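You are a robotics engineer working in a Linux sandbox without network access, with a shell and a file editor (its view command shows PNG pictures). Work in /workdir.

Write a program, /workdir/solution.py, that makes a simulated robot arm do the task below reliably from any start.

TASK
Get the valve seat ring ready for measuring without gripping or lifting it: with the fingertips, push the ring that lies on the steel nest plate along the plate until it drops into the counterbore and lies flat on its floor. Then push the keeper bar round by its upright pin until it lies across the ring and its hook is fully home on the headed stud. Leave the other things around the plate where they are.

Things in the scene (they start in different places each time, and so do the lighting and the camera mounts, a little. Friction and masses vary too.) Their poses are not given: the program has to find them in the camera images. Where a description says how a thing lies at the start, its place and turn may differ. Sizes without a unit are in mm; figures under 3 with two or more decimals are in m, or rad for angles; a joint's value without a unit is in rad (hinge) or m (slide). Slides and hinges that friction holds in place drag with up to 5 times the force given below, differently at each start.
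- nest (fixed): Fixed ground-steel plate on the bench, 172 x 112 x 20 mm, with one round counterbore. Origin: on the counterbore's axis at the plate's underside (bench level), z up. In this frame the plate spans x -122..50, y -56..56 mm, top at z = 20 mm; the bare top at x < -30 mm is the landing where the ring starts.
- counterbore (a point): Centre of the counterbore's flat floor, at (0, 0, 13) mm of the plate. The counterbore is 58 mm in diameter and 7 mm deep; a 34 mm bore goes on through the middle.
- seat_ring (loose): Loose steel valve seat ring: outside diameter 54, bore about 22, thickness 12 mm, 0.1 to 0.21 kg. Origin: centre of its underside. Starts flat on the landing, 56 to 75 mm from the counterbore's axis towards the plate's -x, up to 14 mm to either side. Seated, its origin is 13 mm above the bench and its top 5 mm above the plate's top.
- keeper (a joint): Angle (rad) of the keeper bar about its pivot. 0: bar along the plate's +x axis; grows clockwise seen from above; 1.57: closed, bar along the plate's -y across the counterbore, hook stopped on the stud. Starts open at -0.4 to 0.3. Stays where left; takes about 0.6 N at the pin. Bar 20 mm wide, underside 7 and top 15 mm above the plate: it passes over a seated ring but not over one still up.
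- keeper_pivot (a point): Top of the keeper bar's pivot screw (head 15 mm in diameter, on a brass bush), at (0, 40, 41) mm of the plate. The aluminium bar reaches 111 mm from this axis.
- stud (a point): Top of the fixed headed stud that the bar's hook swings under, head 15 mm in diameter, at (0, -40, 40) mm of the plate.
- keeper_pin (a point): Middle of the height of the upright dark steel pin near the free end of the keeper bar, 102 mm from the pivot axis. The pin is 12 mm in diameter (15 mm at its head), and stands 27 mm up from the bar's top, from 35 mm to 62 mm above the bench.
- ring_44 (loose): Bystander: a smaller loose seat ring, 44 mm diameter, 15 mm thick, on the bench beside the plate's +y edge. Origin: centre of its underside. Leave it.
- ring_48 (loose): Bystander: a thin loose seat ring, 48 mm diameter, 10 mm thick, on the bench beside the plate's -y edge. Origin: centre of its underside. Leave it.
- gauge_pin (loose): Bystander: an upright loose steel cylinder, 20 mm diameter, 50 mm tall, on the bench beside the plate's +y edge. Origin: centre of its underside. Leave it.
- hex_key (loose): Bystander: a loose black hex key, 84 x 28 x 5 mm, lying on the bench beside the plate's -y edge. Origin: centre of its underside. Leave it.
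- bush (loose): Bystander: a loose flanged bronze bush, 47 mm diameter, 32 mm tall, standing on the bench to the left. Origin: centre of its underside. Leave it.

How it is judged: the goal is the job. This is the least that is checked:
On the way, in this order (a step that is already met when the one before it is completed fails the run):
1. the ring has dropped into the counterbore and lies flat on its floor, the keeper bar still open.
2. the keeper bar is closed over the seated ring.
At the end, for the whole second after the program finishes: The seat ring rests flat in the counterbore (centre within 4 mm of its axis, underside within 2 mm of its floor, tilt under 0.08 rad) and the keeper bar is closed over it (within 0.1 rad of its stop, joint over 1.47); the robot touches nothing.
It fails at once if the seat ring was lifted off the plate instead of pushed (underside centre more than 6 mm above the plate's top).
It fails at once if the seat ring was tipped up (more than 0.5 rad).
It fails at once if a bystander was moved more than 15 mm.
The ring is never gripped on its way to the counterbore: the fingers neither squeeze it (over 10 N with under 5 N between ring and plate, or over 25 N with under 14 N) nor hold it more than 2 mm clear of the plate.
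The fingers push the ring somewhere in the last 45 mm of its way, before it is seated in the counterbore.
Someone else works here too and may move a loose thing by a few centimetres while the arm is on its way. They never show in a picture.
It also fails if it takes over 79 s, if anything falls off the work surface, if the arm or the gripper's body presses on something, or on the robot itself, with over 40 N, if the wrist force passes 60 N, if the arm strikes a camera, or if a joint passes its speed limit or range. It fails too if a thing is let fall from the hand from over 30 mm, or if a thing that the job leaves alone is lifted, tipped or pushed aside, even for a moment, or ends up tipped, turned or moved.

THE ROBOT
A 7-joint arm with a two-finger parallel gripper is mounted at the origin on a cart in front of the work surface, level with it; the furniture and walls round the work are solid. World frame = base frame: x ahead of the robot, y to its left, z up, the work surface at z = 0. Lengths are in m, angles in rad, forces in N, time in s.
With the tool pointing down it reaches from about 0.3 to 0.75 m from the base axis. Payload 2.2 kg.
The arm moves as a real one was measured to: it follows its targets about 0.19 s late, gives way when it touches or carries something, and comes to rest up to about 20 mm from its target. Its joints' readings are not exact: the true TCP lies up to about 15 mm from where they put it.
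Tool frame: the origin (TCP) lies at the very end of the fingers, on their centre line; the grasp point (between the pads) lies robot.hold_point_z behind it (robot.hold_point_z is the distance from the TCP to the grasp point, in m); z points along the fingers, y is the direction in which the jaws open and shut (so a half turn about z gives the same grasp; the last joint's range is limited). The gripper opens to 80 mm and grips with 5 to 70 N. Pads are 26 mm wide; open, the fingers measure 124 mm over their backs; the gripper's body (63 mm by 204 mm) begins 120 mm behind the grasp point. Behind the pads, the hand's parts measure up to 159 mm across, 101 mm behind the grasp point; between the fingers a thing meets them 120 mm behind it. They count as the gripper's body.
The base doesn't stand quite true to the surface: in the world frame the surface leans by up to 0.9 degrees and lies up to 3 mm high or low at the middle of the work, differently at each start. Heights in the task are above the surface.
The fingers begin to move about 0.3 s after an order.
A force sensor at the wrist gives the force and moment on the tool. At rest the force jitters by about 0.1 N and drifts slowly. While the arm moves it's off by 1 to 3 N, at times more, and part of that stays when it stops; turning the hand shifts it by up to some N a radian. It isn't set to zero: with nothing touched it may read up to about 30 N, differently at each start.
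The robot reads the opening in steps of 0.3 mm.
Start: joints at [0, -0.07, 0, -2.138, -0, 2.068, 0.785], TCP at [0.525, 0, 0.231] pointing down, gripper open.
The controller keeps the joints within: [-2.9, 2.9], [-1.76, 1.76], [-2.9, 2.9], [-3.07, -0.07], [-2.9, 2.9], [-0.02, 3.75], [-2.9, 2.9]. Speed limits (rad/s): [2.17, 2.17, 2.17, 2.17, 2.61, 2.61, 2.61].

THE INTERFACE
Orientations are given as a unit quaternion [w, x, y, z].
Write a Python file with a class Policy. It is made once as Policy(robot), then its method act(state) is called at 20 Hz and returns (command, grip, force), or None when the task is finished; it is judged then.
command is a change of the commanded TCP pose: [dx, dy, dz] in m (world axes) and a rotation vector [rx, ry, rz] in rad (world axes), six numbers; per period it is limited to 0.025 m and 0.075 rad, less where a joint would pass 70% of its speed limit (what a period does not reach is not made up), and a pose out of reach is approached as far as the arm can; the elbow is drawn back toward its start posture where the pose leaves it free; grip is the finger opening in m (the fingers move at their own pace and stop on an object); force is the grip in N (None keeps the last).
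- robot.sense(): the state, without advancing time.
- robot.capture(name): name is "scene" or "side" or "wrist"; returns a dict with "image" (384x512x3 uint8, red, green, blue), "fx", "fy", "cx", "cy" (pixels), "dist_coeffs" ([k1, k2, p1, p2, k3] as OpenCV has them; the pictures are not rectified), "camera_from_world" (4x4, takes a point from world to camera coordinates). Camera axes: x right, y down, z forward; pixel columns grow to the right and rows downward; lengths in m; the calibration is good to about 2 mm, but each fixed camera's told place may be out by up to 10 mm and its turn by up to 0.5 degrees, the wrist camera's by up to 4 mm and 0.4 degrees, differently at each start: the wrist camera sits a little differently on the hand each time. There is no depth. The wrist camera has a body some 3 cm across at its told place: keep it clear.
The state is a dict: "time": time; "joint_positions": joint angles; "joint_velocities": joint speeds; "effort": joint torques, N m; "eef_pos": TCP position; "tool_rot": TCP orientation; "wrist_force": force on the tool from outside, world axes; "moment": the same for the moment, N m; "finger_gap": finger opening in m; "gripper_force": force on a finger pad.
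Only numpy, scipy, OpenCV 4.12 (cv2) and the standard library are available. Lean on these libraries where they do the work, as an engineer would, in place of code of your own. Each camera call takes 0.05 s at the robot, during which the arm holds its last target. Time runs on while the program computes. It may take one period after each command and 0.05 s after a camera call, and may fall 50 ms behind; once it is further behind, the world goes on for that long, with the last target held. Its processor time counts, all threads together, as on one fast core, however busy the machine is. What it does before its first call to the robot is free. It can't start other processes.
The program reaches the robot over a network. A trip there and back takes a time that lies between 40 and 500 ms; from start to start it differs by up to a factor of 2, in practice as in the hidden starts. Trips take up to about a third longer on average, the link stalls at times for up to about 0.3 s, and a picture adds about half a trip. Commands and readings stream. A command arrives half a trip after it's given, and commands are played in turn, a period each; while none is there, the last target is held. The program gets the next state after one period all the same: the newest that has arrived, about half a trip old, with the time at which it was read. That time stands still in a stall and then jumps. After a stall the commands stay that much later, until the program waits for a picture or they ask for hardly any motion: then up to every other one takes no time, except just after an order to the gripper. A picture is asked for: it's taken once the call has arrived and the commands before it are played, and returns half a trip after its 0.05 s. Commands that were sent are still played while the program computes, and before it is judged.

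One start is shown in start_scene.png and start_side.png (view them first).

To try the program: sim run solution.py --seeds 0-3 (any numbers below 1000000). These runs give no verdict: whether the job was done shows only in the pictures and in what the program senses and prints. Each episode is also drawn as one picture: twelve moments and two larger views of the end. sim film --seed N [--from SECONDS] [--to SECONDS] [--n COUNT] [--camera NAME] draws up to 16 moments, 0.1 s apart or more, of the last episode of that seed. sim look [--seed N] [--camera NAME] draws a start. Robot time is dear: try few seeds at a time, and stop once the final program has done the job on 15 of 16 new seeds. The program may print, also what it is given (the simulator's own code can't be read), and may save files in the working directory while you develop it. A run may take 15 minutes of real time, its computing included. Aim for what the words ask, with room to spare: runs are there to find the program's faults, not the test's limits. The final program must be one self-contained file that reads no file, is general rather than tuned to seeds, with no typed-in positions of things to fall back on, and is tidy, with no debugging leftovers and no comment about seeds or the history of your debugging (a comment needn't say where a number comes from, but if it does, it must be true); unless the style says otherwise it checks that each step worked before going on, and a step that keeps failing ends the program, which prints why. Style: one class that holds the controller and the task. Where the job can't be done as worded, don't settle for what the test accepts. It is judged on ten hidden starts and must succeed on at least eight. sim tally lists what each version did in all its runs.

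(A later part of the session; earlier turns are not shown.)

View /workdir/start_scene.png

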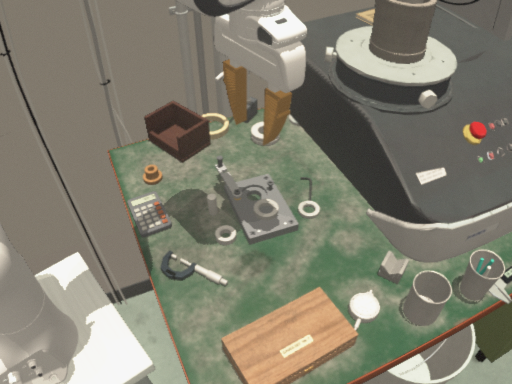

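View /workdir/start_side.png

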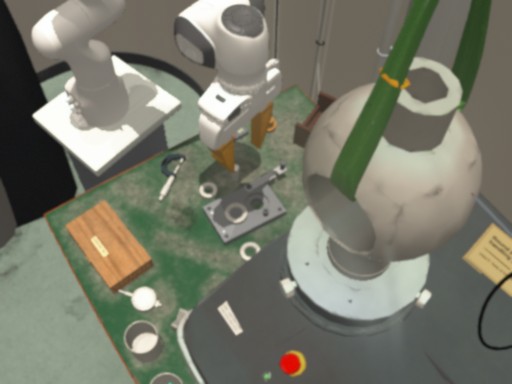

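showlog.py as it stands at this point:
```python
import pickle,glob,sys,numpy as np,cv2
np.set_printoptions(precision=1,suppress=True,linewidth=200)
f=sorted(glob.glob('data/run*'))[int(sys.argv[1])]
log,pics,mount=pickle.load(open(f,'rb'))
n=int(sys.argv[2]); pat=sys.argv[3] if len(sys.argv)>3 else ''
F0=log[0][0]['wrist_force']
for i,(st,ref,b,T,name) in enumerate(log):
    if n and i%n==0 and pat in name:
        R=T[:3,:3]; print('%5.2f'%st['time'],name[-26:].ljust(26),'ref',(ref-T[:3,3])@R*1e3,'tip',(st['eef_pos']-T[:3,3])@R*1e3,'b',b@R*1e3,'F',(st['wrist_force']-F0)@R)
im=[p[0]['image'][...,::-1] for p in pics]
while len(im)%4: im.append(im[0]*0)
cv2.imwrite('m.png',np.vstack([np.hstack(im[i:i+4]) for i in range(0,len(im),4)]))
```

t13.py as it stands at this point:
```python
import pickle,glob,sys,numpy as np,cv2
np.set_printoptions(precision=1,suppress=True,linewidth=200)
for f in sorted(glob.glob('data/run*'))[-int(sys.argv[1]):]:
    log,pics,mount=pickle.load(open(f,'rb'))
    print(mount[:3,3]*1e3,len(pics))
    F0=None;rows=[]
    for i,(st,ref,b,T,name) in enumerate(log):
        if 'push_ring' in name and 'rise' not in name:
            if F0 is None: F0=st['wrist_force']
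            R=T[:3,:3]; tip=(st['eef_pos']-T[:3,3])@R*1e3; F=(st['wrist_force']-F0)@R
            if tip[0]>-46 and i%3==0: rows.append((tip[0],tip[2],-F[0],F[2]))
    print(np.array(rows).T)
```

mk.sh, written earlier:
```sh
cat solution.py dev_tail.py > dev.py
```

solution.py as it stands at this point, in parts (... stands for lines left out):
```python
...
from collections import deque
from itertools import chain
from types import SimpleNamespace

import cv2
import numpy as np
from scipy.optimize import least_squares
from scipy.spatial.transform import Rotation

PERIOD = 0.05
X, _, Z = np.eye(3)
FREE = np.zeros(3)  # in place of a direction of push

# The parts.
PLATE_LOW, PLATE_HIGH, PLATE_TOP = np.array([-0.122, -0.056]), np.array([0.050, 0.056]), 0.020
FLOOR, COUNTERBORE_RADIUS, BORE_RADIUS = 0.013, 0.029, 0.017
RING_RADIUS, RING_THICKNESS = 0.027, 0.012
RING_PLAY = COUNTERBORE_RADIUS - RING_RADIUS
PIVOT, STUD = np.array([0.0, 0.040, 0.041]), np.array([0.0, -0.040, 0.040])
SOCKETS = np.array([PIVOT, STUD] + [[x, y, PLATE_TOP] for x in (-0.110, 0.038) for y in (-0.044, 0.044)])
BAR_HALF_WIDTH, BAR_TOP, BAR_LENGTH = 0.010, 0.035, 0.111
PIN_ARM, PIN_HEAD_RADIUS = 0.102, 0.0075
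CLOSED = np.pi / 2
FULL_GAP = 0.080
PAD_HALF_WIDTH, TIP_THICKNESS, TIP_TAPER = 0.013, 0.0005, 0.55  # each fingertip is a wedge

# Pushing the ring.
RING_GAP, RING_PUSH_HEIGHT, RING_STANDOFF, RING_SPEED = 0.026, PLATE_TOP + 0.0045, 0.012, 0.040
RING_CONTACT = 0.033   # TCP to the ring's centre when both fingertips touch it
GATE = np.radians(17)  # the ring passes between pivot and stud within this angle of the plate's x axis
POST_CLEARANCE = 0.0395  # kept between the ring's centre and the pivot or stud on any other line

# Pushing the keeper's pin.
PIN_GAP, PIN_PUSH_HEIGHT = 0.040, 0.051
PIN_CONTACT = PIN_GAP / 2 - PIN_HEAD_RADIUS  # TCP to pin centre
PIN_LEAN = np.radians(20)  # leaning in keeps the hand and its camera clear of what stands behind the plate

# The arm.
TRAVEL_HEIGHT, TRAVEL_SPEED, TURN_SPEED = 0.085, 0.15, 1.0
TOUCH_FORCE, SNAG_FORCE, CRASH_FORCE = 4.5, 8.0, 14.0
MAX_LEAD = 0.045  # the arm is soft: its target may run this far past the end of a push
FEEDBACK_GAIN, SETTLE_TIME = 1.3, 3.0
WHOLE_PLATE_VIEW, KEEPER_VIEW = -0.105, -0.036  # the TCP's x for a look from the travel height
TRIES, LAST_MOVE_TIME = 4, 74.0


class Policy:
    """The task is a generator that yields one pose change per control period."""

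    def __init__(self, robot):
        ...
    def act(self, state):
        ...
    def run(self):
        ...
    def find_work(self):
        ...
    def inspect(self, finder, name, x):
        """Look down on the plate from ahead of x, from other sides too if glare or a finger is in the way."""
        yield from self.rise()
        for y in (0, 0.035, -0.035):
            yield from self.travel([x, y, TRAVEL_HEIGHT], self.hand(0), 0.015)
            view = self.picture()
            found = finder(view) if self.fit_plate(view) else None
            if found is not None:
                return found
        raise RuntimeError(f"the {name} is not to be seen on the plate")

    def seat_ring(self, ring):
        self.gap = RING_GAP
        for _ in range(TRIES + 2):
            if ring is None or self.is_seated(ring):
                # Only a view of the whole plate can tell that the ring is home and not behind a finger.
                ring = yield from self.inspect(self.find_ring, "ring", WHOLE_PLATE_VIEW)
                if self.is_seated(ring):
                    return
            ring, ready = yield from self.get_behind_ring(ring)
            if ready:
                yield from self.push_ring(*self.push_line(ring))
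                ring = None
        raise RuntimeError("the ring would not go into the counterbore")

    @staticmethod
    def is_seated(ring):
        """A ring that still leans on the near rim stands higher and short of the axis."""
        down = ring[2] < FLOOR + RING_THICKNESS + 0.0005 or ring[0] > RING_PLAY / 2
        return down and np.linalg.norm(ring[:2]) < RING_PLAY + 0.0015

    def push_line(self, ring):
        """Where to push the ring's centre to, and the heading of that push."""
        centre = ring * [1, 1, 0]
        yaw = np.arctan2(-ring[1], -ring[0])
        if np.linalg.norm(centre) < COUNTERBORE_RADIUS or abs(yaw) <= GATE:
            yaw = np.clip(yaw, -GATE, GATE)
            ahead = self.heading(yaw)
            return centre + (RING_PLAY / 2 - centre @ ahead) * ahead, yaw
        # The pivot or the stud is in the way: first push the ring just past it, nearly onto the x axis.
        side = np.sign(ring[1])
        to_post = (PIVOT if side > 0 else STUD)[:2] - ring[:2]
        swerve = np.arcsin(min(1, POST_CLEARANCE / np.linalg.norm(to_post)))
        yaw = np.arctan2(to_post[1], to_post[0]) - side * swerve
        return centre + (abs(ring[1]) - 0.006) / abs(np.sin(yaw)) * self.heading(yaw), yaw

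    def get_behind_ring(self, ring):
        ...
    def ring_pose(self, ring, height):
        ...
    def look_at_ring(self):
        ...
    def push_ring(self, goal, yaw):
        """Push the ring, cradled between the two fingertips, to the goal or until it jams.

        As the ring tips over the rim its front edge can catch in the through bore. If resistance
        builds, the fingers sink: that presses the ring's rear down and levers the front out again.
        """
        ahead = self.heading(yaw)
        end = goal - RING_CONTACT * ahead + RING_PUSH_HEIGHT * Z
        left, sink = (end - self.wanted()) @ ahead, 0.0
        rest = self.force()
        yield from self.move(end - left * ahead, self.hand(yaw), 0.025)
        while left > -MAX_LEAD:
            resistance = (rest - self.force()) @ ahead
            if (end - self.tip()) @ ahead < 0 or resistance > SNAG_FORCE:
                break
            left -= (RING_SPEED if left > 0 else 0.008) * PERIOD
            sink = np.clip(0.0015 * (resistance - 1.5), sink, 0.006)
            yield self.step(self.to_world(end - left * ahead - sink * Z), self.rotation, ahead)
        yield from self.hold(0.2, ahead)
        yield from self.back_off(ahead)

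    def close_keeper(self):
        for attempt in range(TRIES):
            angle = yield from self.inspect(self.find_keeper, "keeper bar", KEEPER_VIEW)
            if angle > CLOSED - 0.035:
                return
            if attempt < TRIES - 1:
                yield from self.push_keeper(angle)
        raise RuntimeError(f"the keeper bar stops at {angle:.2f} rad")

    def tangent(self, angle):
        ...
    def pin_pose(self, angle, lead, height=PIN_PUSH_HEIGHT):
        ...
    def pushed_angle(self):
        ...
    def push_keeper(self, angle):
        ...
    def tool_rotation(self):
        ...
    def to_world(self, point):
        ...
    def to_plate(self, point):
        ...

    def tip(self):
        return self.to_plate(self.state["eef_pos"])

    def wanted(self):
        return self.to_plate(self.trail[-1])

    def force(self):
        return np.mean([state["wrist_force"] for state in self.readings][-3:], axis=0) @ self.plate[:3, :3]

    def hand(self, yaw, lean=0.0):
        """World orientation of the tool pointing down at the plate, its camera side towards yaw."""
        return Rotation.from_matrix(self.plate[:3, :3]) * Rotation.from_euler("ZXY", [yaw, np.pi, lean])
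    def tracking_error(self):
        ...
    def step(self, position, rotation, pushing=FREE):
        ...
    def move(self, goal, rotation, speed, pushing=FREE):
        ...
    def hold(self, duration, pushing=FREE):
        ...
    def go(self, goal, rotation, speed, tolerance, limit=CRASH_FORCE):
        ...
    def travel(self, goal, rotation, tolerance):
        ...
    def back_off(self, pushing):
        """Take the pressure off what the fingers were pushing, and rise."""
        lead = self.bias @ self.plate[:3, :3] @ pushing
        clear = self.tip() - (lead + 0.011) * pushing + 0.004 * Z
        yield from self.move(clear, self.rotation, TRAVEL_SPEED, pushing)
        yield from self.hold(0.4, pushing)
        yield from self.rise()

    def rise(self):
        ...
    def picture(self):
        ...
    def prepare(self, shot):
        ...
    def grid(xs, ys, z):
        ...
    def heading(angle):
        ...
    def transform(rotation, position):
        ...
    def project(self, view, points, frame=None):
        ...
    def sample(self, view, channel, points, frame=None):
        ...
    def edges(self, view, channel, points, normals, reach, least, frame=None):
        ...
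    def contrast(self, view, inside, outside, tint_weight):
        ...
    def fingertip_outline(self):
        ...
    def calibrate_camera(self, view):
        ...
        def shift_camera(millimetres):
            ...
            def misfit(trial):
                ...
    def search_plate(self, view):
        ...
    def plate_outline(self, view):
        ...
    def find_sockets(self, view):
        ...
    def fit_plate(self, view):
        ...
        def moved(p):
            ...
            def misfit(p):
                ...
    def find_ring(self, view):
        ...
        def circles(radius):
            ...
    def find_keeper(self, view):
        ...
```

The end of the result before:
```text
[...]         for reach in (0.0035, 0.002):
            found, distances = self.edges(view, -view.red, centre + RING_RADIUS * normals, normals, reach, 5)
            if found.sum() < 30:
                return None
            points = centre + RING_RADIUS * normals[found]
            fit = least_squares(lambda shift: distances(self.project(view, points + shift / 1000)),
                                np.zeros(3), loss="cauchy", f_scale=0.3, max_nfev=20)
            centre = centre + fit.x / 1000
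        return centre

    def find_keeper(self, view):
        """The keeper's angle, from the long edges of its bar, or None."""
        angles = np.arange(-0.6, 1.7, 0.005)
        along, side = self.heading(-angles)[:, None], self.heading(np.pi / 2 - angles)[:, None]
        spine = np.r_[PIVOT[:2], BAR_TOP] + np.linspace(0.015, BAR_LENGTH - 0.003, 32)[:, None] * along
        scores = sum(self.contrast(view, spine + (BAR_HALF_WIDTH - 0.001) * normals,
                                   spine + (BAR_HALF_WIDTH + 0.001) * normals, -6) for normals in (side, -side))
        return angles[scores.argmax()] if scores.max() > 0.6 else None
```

```bash
cd /workdir; sed -i 's/^X, _, Z = np.eye(3)$/Z = np.array([0.0, 0.0, 1.0])/' solution.py
python3 - <<'E'
s=open('solution.py').read()
s=s.replace('''RING_CONTACT = 0.033   # TCP''','''RING_CONTACT = 0.033     # TCP''').replace('GATE = np.radians(17)  #','GATE = np.radians(17)    #')
s=s.replace('"""Look down on the plate from ahead of x, from other sides too if glare or a finger is in the way."""','"""Look down on the plate with the TCP over x; from either side too if the finder sees nothing."""')
open('solution.py','w').write(s)
E
grep -n '\bX\b' solution.py; sh mk.sh
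(cat dev.py; cat <<'E'
_P3=Policy
class Policy(_P3):
    n=0
    def search_plate(s,v):
        s.n+=1
        return super().search_plate(v) and s.n>1
    def seat_ring(s, ring):
        s.gap=RING_GAP; side=1 if ring[1]>0 else -1
        s.push_line=lambda r:(np.array([-.056,side*.030,0]),np.arctan2(side*.030-r[1],-.056-r[0]))
        r,ready=yield from s.get_behind_ring(ring)
        yield from s.push_ring(*s.push_line(r))
        del s.push_line
        print('--- shoved', s.state['time'])
        yield from super().seat_ring(ring)
E
) > devs.py; sim run devs.py --seeds 2 | grep -v "True plate"
(cat dev.py; cat <<'E'
_P3=Policy
class Policy(_P3):
    n=0
    def push_keeper(s,a):
        global CLOSED
        s.n+=1; CLOSED=1.3 if s.n==1 else np.pi/2
        yield from super().push_keeper(a)
        CLOSED=np.pi/2
E
) > devk.py; sim run devk.py --seeds 4 | grep -v "True plate"
```

```text
seed 2: ran (62.33 s, 1.62 s of it while the program computed)
  peaks (forces smoothed over 0.04 s; joint_speed as a share of its limit): {'wrist_N': 12.43, 'joint_speed': 0.52}
  printed:
    mount [0.1 1.9 0.9]
    mount [0.1 1.9 1.1]
         ring [-73.1  13.9  33.8] 
         ring [-73.8  14.6  30.8] 
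         ring [-73.8  14.6  30.6] 
         ring [-73.8  14.6  30.7] 
    --- shoved 13.5167
         ring [-53.1  34.1  31.5] 
         ring [-53.1  34.   31.7] 
         ring [-53.1  34.   31.8] 
         ring [-53.1  34.2  31.4] 
         ring [-3.   0.9 27. ] 
         ring [-3.2  0.8 29.7] 
         ring [-3.1  0.7 30.5] 
         ring [-3.1  0.6 30.4] 
         ring [-2.2  0.2 24.5] 
         keeper -0.32 
         keeper 1.57 
    Done: the ring is seated and the keeper is closed over it.
seed 2 drawn, picture: /workdir/pics/film_36_2.png
1 run
seed 4: ran (48.81 s, 0.74 s of it while the program computed)
  peaks (forces smoothed over 0.04 s; joint_speed as a share of its limit): {'wrist_N': 7.43, 'joint_speed': 0.53}
  printed:
    mount [-0.6 -2.   2.8]
         ring [-77.8   3.2  30.9] 
         ring [-77.7   3.4  30.4] 
         ring [-77.7   3.3  30.5] 
         ring [-77.7   3.3  30.5] 
         ring [ 2.4  0.7 23.1] 
         keeper -0.15 
         keeper 1.475 
         keeper 1.57 
    Done: the ring is seated and the keeper is closed over it.
seed 4 drawn, picture: /workdir/pics/film_37_4.png
1 run
```

```bash
cd /workdir; python3 showlog.py -2 4 | awk '$1>21.5 && $1<44'
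```

View /workdir/m.png

```text
21.71 at_ring/get_behind_ring/go ref [-87.   63.6  24.5] tip [-86.7  63.3  25.9] b [ 6.6 -3.7 -0.8] F [ 0.  -0.2  0.3]
22.38 seat_ring/push_ring        ref [-83.7  61.1  24.5] tip [-86.8  62.9  25.7] b [ 6.6 -3.7 -0.7] F [-0.3 -0.3  0.2]
22.57 seat_ring/push_ring        ref [-77.7  55.9  24.5] tip [-86.8  62.8  25.7] b [ 6.6 -3.6 -0.9] F [-0.2 -0.2  0.2]
22.78 seat_ring/push_ring        ref [-71.7  50.6  24.5] tip [-85.5  61.4  26.2] b [ 6.7 -3.5 -1.3] F [-0.8  0.3  0.6]
22.98 seat_ring/push_ring        ref [-65.7  45.3  24.5] tip [-80.2  56.9  26.9] b [ 6.9 -3.3 -1.9] F [-0.5 -0.1  0.1]
23.18 seat_ring/push_ring        ref [-59.7  40.   24.5] tip [-73.5  51.7  26.4] b [ 7.  -3.2 -2.4] F [-0.3  0.1  0.3]
23.38 seat_ring/push_ring        ref [-53.7  34.7  24.5] tip [-66.3  46.2  25.5] b [ 7.  -3.2 -2.8] F [-0.2  0.4  0.7]
23.56 seat_ring/push_ring        ref [-47.7  29.4  24.5] tip [-59.8  41.2  24.7] b [ 6.9 -3.3 -2.9] F [-0.3 -0.3  0.5]
23.77 seat_ring/push_ring        ref [-44.1  26.2  24.5] tip [-53.2  35.9  24. ] b [ 6.7 -3.6 -2.8] F [-0.3  0.2  0.8]
23.97 seat_ring/push_ring        ref [-42.9  25.2  24.5] tip [-47.2  30.7  23.8] b [ 6.4 -3.8 -2.6] F [-1.   0.1  0.2]
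24.18 seat_ring/push_ring/hold   ref [-42.6  24.9  24.5] tip [-41.8  26.   23.4] b [ 6.2 -4.1 -2.4] F [ 0.1 -0.2  0.4]
24.38 ng/push_ring/back_off/move ref [-52.8  35.4  26.8] tip [-39.8  24.2  22.9] b [ 6.  -4.4 -2. ] F [-0.3 -0.2  0.3]
24.57 ng/push_ring/back_off/hold ref [-54.6  37.4  27.2] tip [-39.   23.2  22.8] b [ 5.8 -4.6 -1.6] F [-0.1 -0.1  0.3]
24.77 ng/push_ring/back_off/hold ref [-54.6  37.4  27.2] tip [-40.6  24.8  21.6] b [ 5.6 -4.8 -1. ] F [ 0.3 -0.4  0.2]
24.98 sh_ring/back_off/rise/move ref [-54.6  37.4  33.2] tip [-43.5  28.1  21. ] b [ 5.4 -5.2 -0. ] F [-0.  -0.1  0.4]
25.06 sh_ring/back_off/rise/move ref [-54.6  37.4  53.2] tip [-44.5  28.9  20.8] b [ 5.3 -5.4  0.5] F [-0.3 -0.1  0. ]
25.38 sh_ring/back_off/rise/move ref [-54.6  37.4  74.9] tip [-44.5  28.9  22.5] b [ 4.6 -4.9  1.7] F [-0.3  0.  -0.1]
25.57 sh_ring/back_off/rise/move ref [-54.6  37.4  85. ] tip [-45.1  29.1  29.7] b [ 3.6 -4.   2.2] F [-0.4 -0.3 -0.4]
25.77 ng/push_ring/back_off/rise ref [-54.6  37.4  85. ] tip [-46.   29.2  48.9] b [ 2.7 -3.   2.2] F [ 0.  -0.5 -0. ]
25.98 eat_ring/inspect/travel/go ref [-54.9  37.1  85. ] tip [-47.1  29.5  73.5] b [ 1.9 -1.9  2.1] F [-0.5 -0.6  0.3]
26.18 eat_ring/inspect/travel/go ref [-61.3  32.4  85. ] tip [-47.6  29.7  84.5] b [ 1.2 -0.8  2.1] F [-0.5 -0.2  0.4]
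26.37 eat_ring/inspect/travel/go ref [-73.   23.7  85. ] tip [-48.4  30.5  84.2] b [0.4 0.3 2.1] F [-0.4 -0.1 -0.2]
26.57 eat_ring/inspect/travel/go ref [-86.6  13.6  85. ] tip [-50.2  31.3  82.8] b [-0.3  1.5  2.4] F [ 0.1 -0.2 -0.2]
26.77 eat_ring/inspect/travel/go ref [-98.4   4.9  85. ] tip [-57.5  27.8  81.5] b [-1.1  2.6  3.2] F [0.6 0.1 0.5]
26.98 eat_ring/inspect/travel/go ref [-104.7    0.2   85. ] tip [-70.8  19.5  81.6] b [-1.8  3.7  4.1] F [-0.4  0.3 -0.5]
27.18 eat_ring/inspect/travel/go ref [-105.   -0.   85.] tip [-86.2   9.5  82.5] b [-2.5  4.5  4.9] F [ 0.6  0.2 -0.2]
27.37 eat_ring/inspect/travel/go ref [-105.   -0.   85.] tip [-98.    2.5  83.7] b [-2.9  5.1  5.3] F [0.5 1.5 0.1]
27.57 eat_ring/inspect/travel/go ref [-105.   -0.   85.] tip [-103.6    0.4   84.9] b [-3.1  5.3  5.5] F [ 0.4  0.3 -0.2]
27.77 eat_ring/inspect/travel/go ref [-105.   -0.   85.] tip [-104.7    1.3   85.8] b [-3.   5.2  5.3] F [0.9 0.9 0.1]
27.97 /get_behind_ring/travel/go ref [-101.9    2.2   84.9] tip [-103.1    3.6   86.3] b [-2.9  4.9  5.1] F [0.9 0.8 0.3]
28.73 /get_behind_ring/travel/go ref [-81.7   6.2  80.2] tip [-103.6    3.6   86.4] b [-2.7  4.5  4.8] F [1.  0.6 0.2]
28.94 /get_behind_ring/travel/go ref [-55.1  11.4  74.1] tip [-103.5    3.7   86.3] b [-2.6  4.   4.5] F [0.7 0.7 0.1]
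29.14 /get_behind_ring/travel/go ref [-46.3  13.2  72. ] tip [-97.    8.9  86.7] b [-2.5  3.   4. ] F [0.1 0.5 0.3]
29.34 /get_behind_ring/travel/go ref [-46.3  13.2  72. ] tip [-76.8  16.   85. ] b [-2.3  1.3  2.7] F [0.9 0.3 0.5]
29.54 /get_behind_ring/travel/go ref [-46.3  13.2  72. ] tip [-59.9  19.8  79.2] b [-2.1 -0.6  1.5] F [1.8 0.9 0.3]
29.73 /get_behind_ring/travel/go ref [-46.3  13.2  72. ] tip [-56.6  18.3  75.7] b [-1.8 -2.4  0.9] F [0.5 0.7 0.2]
29.93 /get_behind_ring/travel/go ref [-46.3  13.2  72. ] tip [-55.5  17.5  74.8] b [-1.4 -3.9  0.5] F [ 0.1  0.5 -0.2]
30.14 /get_behind_ring/travel/go ref [-46.3  13.2  72. ] tip [-54.8  16.6  74.4] b [-0.1 -4.2 -0.1] F [0.4 0.7 0.2]
30.33 /get_behind_ring/travel/go ref [-46.3  13.2  72. ] tip [-54.4  15.1  74.1] b [ 1.4 -4.4 -0.7] F [0.1 0.4 0.4]
30.52 /get_behind_ring/travel/go ref [-46.3  13.2  72. ] tip [-53.5  14.3  73.7] b [ 3.  -4.4 -1.1] F [ 0.2  0.8 -0.1]
30.63 /get_behind_ring/travel/go ref [-46.3  13.2  72. ] tip [-52.9  13.9  73.3] b [ 3.8 -4.5 -1.3] F [0.  0.7 0.1]
30.93 /get_behind_ring/travel/go ref [-46.3  13.2  72. ] tip [-51.3  12.9  72.5] b [ 4.5 -4.4 -1.4] F [0.3 0.4 0.2]
31.74 at_ring/get_behind_ring/go ref [-46.9  13.2  70.7] tip [-49.7  11.5  71.5] b [ 5.5 -4.2 -1.4] F [0.6 0.4 0.2]
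31.94 at_ring/get_behind_ring/go ref [-46.9  12.8  64. ] tip [-49.6  11.4  71.5] b [ 6.2 -3.7 -1.3] F [0.5 0.5 0.1]
32.14 at_ring/get_behind_ring/go ref [-46.9  12.3  54.4] tip [-49.7  11.5  71.1] b [ 7.  -3.2 -1.4] F [0.5 0.4 0.3]
32.34 at_ring/get_behind_ring/go ref [-46.9  11.8  45.7] tip [-49.5  11.4  67.3] b [ 7.7 -2.8 -1.4] F [0.8 0.4 0.7]
32.48 at_ring/get_behind_ring/go ref [-46.9  11.6  42. ] tip [-49.   11.1  61.9] b [ 8.1 -2.5 -1.4] F [0.4 0.5 0.4]
32.74 at_ring/get_behind_ring/go ref [-46.9  11.6  42. ] tip [-48.3  11.3  48.7] b [ 8.6 -2.2 -1.4] F [ 0.3  0.5 -0.1]
32.94 at_ring/get_behind_ring/go ref [-46.9  11.6  42. ] tip [-47.9  11.8  43.1] b [ 8.9 -2.2 -1.4] F [ 0.3  0.3 -0.1]
33.14 at_ring/get_behind_ring/go ref [-46.9  11.6  42. ] tip [-47.2  11.9  41.8] b [ 9.  -2.3 -1.4] F [ 0.5  0.2 -0.1]
33.84 at_ring/get_behind_ring/go ref [-47.2  10.8  40.7] tip [-46.5  11.1  42.6] b [ 8.9 -2.3 -1.4] F [0.2 0.5 0.1]
34.04 at_ring/get_behind_ring/go ref [-47.2  10.7  36.9] tip [-46.5  11.1  42.6] b [ 8.7 -2.4 -1.5] F [0.5 0.5 0.2]
34.24 at_ring/get_behind_ring/go ref [-47.1  10.5  32.2] tip [-46.6  11.2  42. ] b [ 8.5 -2.4 -1.5] F [0.5 0.2 0.3]
34.44 at_ring/get_behind_ring/go ref [-47.1  10.3  27.7] tip [-46.5  11.1  39.2] b [ 8.3 -2.5 -1.5] F [0.4 0.6 0.3]
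34.64 at_ring/get_behind_ring/go ref [-47.1  10.2  24.9] tip [-46.4  11.2  34.5] b [ 8.2 -2.6 -1.5] F [0.4 0.5 0.1]
34.84 at_ring/get_behind_ring/go ref [-47.1  10.2  24.5] tip [-46.6  11.3  30.2] b [ 8.  -2.8 -1.5] F [0.3 0.4 0.2]
35.02 at_ring/get_behind_ring/go ref [-47.1  10.2  24.5] tip [-46.5  11.3  27.5] b [ 7.9 -3.  -1.5] F [ 0.3  0.7 -0.1]
35.24 at_ring/get_behind_ring/go ref [-47.1  10.2  24.5] tip [-46.6  11.4  25.1] b [ 7.8 -3.3 -1.5] F [0.6 0.4 0. ]
35.92 seat_ring/push_ring/move   ref [-47.4   8.9  24.5] tip [-46.4  10.8  25.2] b [ 7.6 -3.6 -1.5] F [0.5 0.3 0.1]
36.14 seat_ring/push_ring        ref [-39.5   7.4  24.5] tip [-46.4  10.7  25.2] b [ 7.5 -3.9 -1.5] F [0.6 0.4 0.2]
36.34 seat_ring/push_ring        ref [-31.6   6.   24.5] tip [-46.2  10.5  25.3] b [ 7.5 -4.2 -1.6] F [0.4 0.7 0.2]
36.54 seat_ring/push_ring        ref [-28.5   5.4  24.5] tip [-42.1   7.8  25.9] b [ 7.4 -4.4 -1.9] F [0.3 0.6 0.7]
36.75 seat_ring/push_ring        ref [-26.9   5.1  24.5] tip [-34.4   3.9  25.7] b [ 7.5 -3.9 -2.3] F [0.3 0.4 0.3]
36.94 seat_ring/push_ring/hold   ref [-26.5   5.   24.5] tip [-28.7   1.7  24.8] b [ 7.7 -3.1 -2.5] F [0.3 0.6 1.4]
37.15 ng/push_ring/back_off/move ref [-39.3   4.8  27.3] tip [-26.6   1.   25. ] b [ 7.9 -2.1 -2.6] F [0.  0.5 1.1]
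37.35 ng/push_ring/back_off/hold ref [-46.2   4.7  28.9] tip [-25.7   1.3  24.9] b [ 8.1 -1.2 -2.7] F [-0.2  0.9  2. ]
37.55 ng/push_ring/back_off/hold ref [-46.2   4.7  28.9] tip [-26.3   1.5  24.6] b [ 8.2 -0.3 -2.8] F [1.4 0.7 2.8]
37.59 sh_ring/back_off/rise/move ref [-46.2   4.7  31.6] tip [-26.9   1.4  24.6] b [ 8.3 -0.1 -2.8] F [1.4 0.3 2.9]
37.95 sh_ring/back_off/rise/move ref [-46.2   4.7  48.6] tip [-31.5   2.3  24.8] b [ 8.3  0.7 -2.6] F [1.1 0.5 2. ]
38.14 sh_ring/back_off/rise/move ref [-46.2   4.7  70.5] tip [-31.7   2.4  24.8] b [ 7.4  1.  -2.1] F [1.3 0.4 1.8]
38.33 sh_ring/back_off/rise/move ref [-46.2   4.7  84.3] tip [-31.6   2.3  26. ] b [ 5.5  0.8 -1.2] F [0.5 0.6 0. ]
38.55 ng/push_ring/back_off/rise ref [-46.2   4.7  85. ] tip [-31.9   2.3  38.4] b [ 3.7  0.6 -1.1] F [ 0.7  0.7 -0.7]
38.75 ng/push_ring/back_off/rise ref [-46.2   4.7  85. ] tip [-32.6   2.5  61.7] b [ 1.9  0.3 -1.1] F [ 0.4  1.1 -0.3]
38.95 eat_ring/inspect/travel/go ref [-55.4   4.   85. ] tip [-33.4   2.7  79.3] b [ 0.1  0.1 -1.2] F [0.6 0.1 0.8]
39.15 eat_ring/inspect/travel/go ref [-82.9   1.8  85. ] tip [-35.8   3.2  81. ] b [-1.8 -0.1 -1.2] F [ 1.   0.5 -0.1]
39.35 eat_ring/inspect/travel/go ref [-103.8    0.1   85. ] tip [-39.    3.6  79. ] b [-3.4 -0.2 -0.4] F [1.  0.2 0.2]
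39.55 eat_ring/inspect/travel/go ref [-105.   -0.   85.] tip [-51.4   2.   77.3] b [-4.1  0.2  0.9] F [ 1.8  0.7 -0.4]
39.74 eat_ring/inspect/travel/go ref [-105.   -0.   85.] tip [-79.9  -2.3  77.1] b [-4.1  1.2  2.2] F [ 0.7  0.7 -0.1]
39.95 eat_ring/inspect/travel/go ref [-105.   -0.   85.] tip [-105.    -4.    80.1] b [-4.2  2.3  3.5] F [-0.1  0.7  0.3]
40.15 eat_ring/inspect/travel/go ref [-105.   -0.   85.] tip [-109.5   -1.7   83.4] b [-3.4  3.   4.3] F [0.6 0.6 0. ]
40.35 eat_ring/inspect/travel/go ref [-105.   -0.   85.] tip [-110.    -1.1   84.4] b [-2.1  3.3  4.5] F [0.7 0.6 0. ]
41.16 inspect/travel/go          ref [-90.5   0.6  84.9] tip [-107.5    1.2   85.8] b [-1.2  3.2  4.3] F [0.9 0.7 0.2]
41.35 inspect/travel/go          ref [-62.8   0.3  85. ] tip [-107.4    1.3   85.8] b [-0.3  3.1  4.1] F [ 0.7  0.7 -0.1]
41.56 inspect/travel/go          ref [-39.8   0.   85. ] tip [-102.8    3.4   87.3] b [0.2 2.7 3.7] F [-0.1  0.1  0. ]
41.76 inspect/travel/go          ref [-36.  -0.  85.] tip [-82.1   3.7  92.5] b [0.2 1.8 2.5] F [0.6 1.1 0.3]
41.96 inspect/travel/go          ref [-36.  -0.  85.] tip [-53.9   3.8  92.6] b [0.2 0.9 1.2] F [1.7 1.1 0.4]
42.15 inspect/travel/go          ref [-36.  -0.  85.] tip [-41.4   2.4  88.3] b [0.2 0.2 0. ] F [ 1.2  0.8 -0.2]
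42.36 inspect/travel/go          ref [-36.  -0.  85.] tip [-39.7   1.2  85.3] b [ 0.2 -0.2 -0.3] F [0.8 0.7 0.5]
42.56 push_keeper/travel/go      ref [-36.    0.9  84.9] tip [-39.8   1.8  84.6] b [ 0.3 -0.5 -0.2] F [0.9 0.7 0.3]
43.17 push_keeper/travel/go      ref [-27.2   5.7  84.9] tip [-39.5   1.6  84.3] b [ 1.1 -0.7 -0.1] F [0.6 0.7 0.3]
43.38 push_keeper/travel/go      ref [-9.3 15.3 84.9] tip [-39.5   1.6  84.4] b [ 1.9 -0.9  0. ] F [0.6 0.8 0.2]
43.58 push_keeper/travel/go      ref [14.2 27.8 84.9] tip [-37.2   2.1  85.1] b [ 2.5 -1.2  0.1] F [0.5 0.1 0.2]
43.77 push_keeper/travel/go      ref [39.8 41.6 84.9] tip [-24.1  10.1  86.3] b [ 2.8 -1.7 -0.2] F [0.6 0.9 0.6]
43.96 push_keeper/travel/go      ref [64.2 54.6 85. ] tip [-2.3 22.6 86.5] b [ 2.9 -2.  -0.4] F [ 0.8  0.3 -0.2]
```

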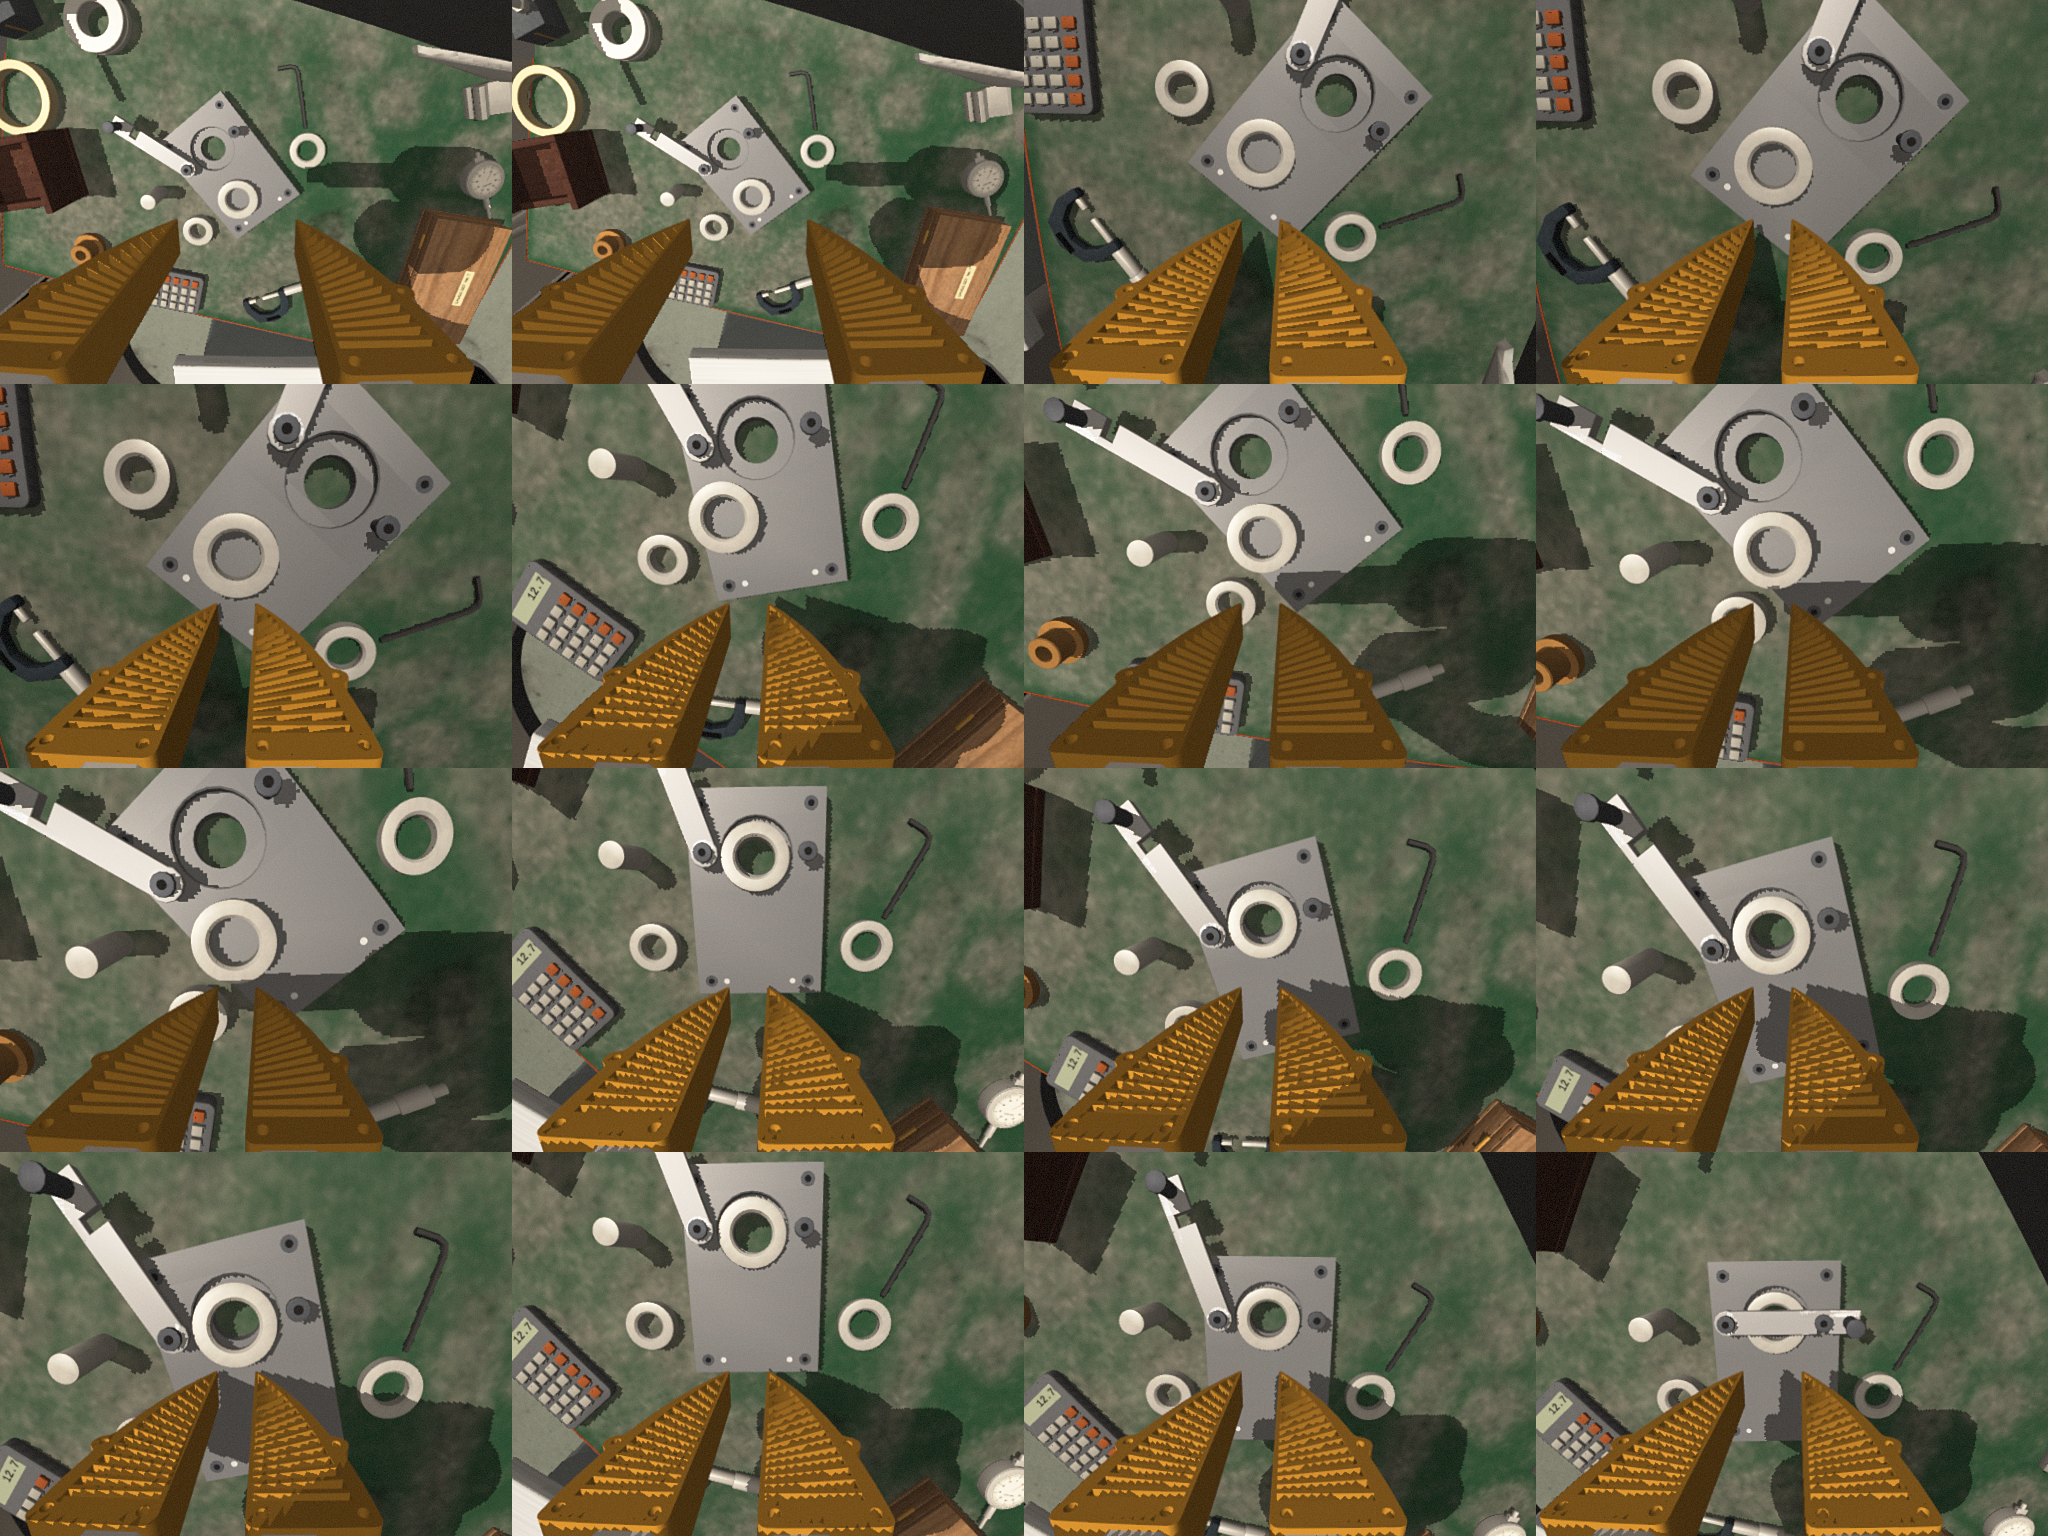

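```bash
cd /workdir; cat > edit.py <<'E'
s=open('solution.py').read()
def rep(a,b):
    global s
    assert s.count(a)==1,a
    s=s.replace(a,b)
a=s.index('            if ring is None or self.is_seated(ring):'); b=s.index('            ring, ready = yield')
s=s[:a]+'''            if ring is None or self.is_centred(ring):
                # The whole plate first, as a finger may hide the ring; then from where a lean shows best.
                ring = yield from self.inspect(self.find_ring, "ring", WHOLE_PLATE_VIEW)
                if self.is_centred(ring):
                    ring = yield from self.inspect(self.find_ring, "ring", COUNTERBORE_VIEW)
                    if self.is_centred(ring) and self.is_down(ring):
                        return
'''+s[b:]
a=s.index('    def is_seated'); b=s.index('    def push_line')
s=s[:a]+'''    def is_centred(ring):
        return np.linalg.norm(ring[:2]) < RING_PLAY + 0.002

    @staticmethod
    def is_down(ring):
        """A ring that still leans on the near rim stands higher and short of the axis."""
        return ring[2] < FLOOR + RING_THICKNESS + 0.001 or ring[0] > RING_PLAY / 2

'''+s[b:]
s=s.replace('KEEPER_VIEW','COUNTERBORE_VIEW')
rep('''            left -= (RING_SPEED if left > 0 else 0.008) * PERIOD''','''            left -= (RING_SPEED if left > self.bias_along(ahead) else 0.008) * PERIOD''')
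rep('''        lead = self.bias @ self.plate[:3, :3] @ pushing
        clear = self.tip() - (lead + 0.011) * pushing + 0.004 * Z
''','''        clear = self.tip() - (self.bias_along(pushing) + 0.011) * pushing + 0.008 * Z
''')
rep('''    def force(self):''','''    def bias_along(self, direction):
        return self.bias @ self.plate[:3, :3] @ direction

    def force(self):''')
open('solution.py','w').write(s)
E
python3 edit.py; sh mk.sh; python3 -m pyflakes solution.py 2>/dev/null; sim run dev.py --seeds 6 | grep -v "True plate"; python3 t13.py 1; sim run solution.py --seeds 200-207
```

```text
seed 6: ran (37.82 s, 0.77 s of it while the program computed)
  peaks (forces smoothed over 0.04 s; joint_speed as a share of its limit): {'wrist_N': 9.96, 'joint_speed': 0.51}
  printed:
    mount [ 0.5  0.4 -3. ]
         ring [-56.3   4.3  29.2] 
         ring [-56.5   3.9  30.5] 
         ring [-56.5   4.   30.7] 
         ring [-56.5   4.   30.7] 
         ring [ 2.5  0.7 22.3] 
         ring [ 1.8  0.2 25.1] 
         keeper -0.31 
         keeper 1.57 
    Done: the ring is seated and the keeper is closed over it.
seed 6 drawn, picture: /workdir/pics/film_38_6.png
1 run
[ 0.5  0.4 -3. ] 8
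[[-45.4 -40.2 -36.9 -34.4 -33.2 -32.3 -31.5 -31.3 -31.1 -31.  -31.3]
 [ 23.4  23.1  22.6  22.5  22.6  22.9  23.1  23.1  23.2  23.2  23.2]
 [  0.5   2.3  -0.2   0.6   0.5   0.6   1.2   1.4   1.8   2.    1.3]
 [  0.6  -0.4   0.2   0.2   0.3   0.3   0.2   0.2  -0.   -0.2   0.2]]
seed 200: ran (35.48 s, 0.69 s of it while the program computed)
  peaks (forces smoothed over 0.04 s; joint_speed as a share of its limit): {'wrist_N': 11.87, 'joint_speed': 0.5}
  printed:
    Done: the ring is seated and the keeper is closed over it.
seed 201: ran (37.02 s, 0.66 s of it while the program computed)
  peaks (forces smoothed over 0.04 s; joint_speed as a share of its limit): {'wrist_N': 8.63, 'joint_speed': 0.54}
  printed:
    Done: the ring is seated and the keeper is closed over it.
seed 202: ran (38.0 s, 0.68 s of it while the program computed)
  peaks (forces smoothed over 0.04 s; joint_speed as a share of its limit): {'wrist_N': 9.25, 'joint_speed': 0.46}
  printed:
    Done: the ring is seated and the keeper is closed over it.
seed 203: ran (35.16 s, 0.68 s of it while the program computed)
  peaks (forces smoothed over 0.04 s; joint_speed as a share of its limit): {'wrist_N': 10.39, 'joint_speed': 0.53}
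  printed:
    Done: the ring is seated and the keeper is closed over it.
seed 204: ran (35.98 s, 0.69 s of it while the program computed)
  peaks (forces smoothed over 0.04 s; joint_speed as a share of its limit): {'wrist_N': 9.93, 'joint_speed': 0.53}
  printed:
    Done: the ring is seated and the keeper is closed over it.
seed 205: ran (35.8 s, 0.65 s of it while the program computed)
  peaks (forces smoothed over 0.04 s; joint_speed as a share of its limit): {'wrist_N': 11.09, 'joint_speed': 0.48}
  printed:
    Done: the ring is seated and the keeper is closed over it.
seed 206: ran (49.08 s, 1.04 s of it while the program computed)
  peaks (forces smoothed over 0.04 s; joint_speed as a share of its limit): {'wrist_N': 10.95, 'joint_speed': 0.52}
  printed:
    Done: the ring is seated and the keeper is closed over it.
seed 207: ran (36.57 s, 0.66 s of it while the program computed)
  peaks (forces smoothed over 0.04 s; joint_speed as a share of its limit): {'wrist_N': 11.0, 'joint_speed': 0.49}
  printed:
    Done: the ring is seated and the keeper is closed over it.
seed 200 drawn, picture: /workdir/pics/film_46_200.png
seed 201 drawn, picture: /workdir/pics/film_46_201.png
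seed 202 drawn, picture: /workdir/pics/film_46_202.png
seed 203 drawn, picture: /workdir/pics/film_46_203.png
seed 204 drawn, picture: /workdir/pics/film_46_204.png
seed 205 drawn, picture: /workdir/pics/film_46_205.png
seed 206 drawn, picture: /workdir/pics/film_46_206.png
seed 207 drawn, picture: /workdir/pics/film_46_207.png
8 run
```

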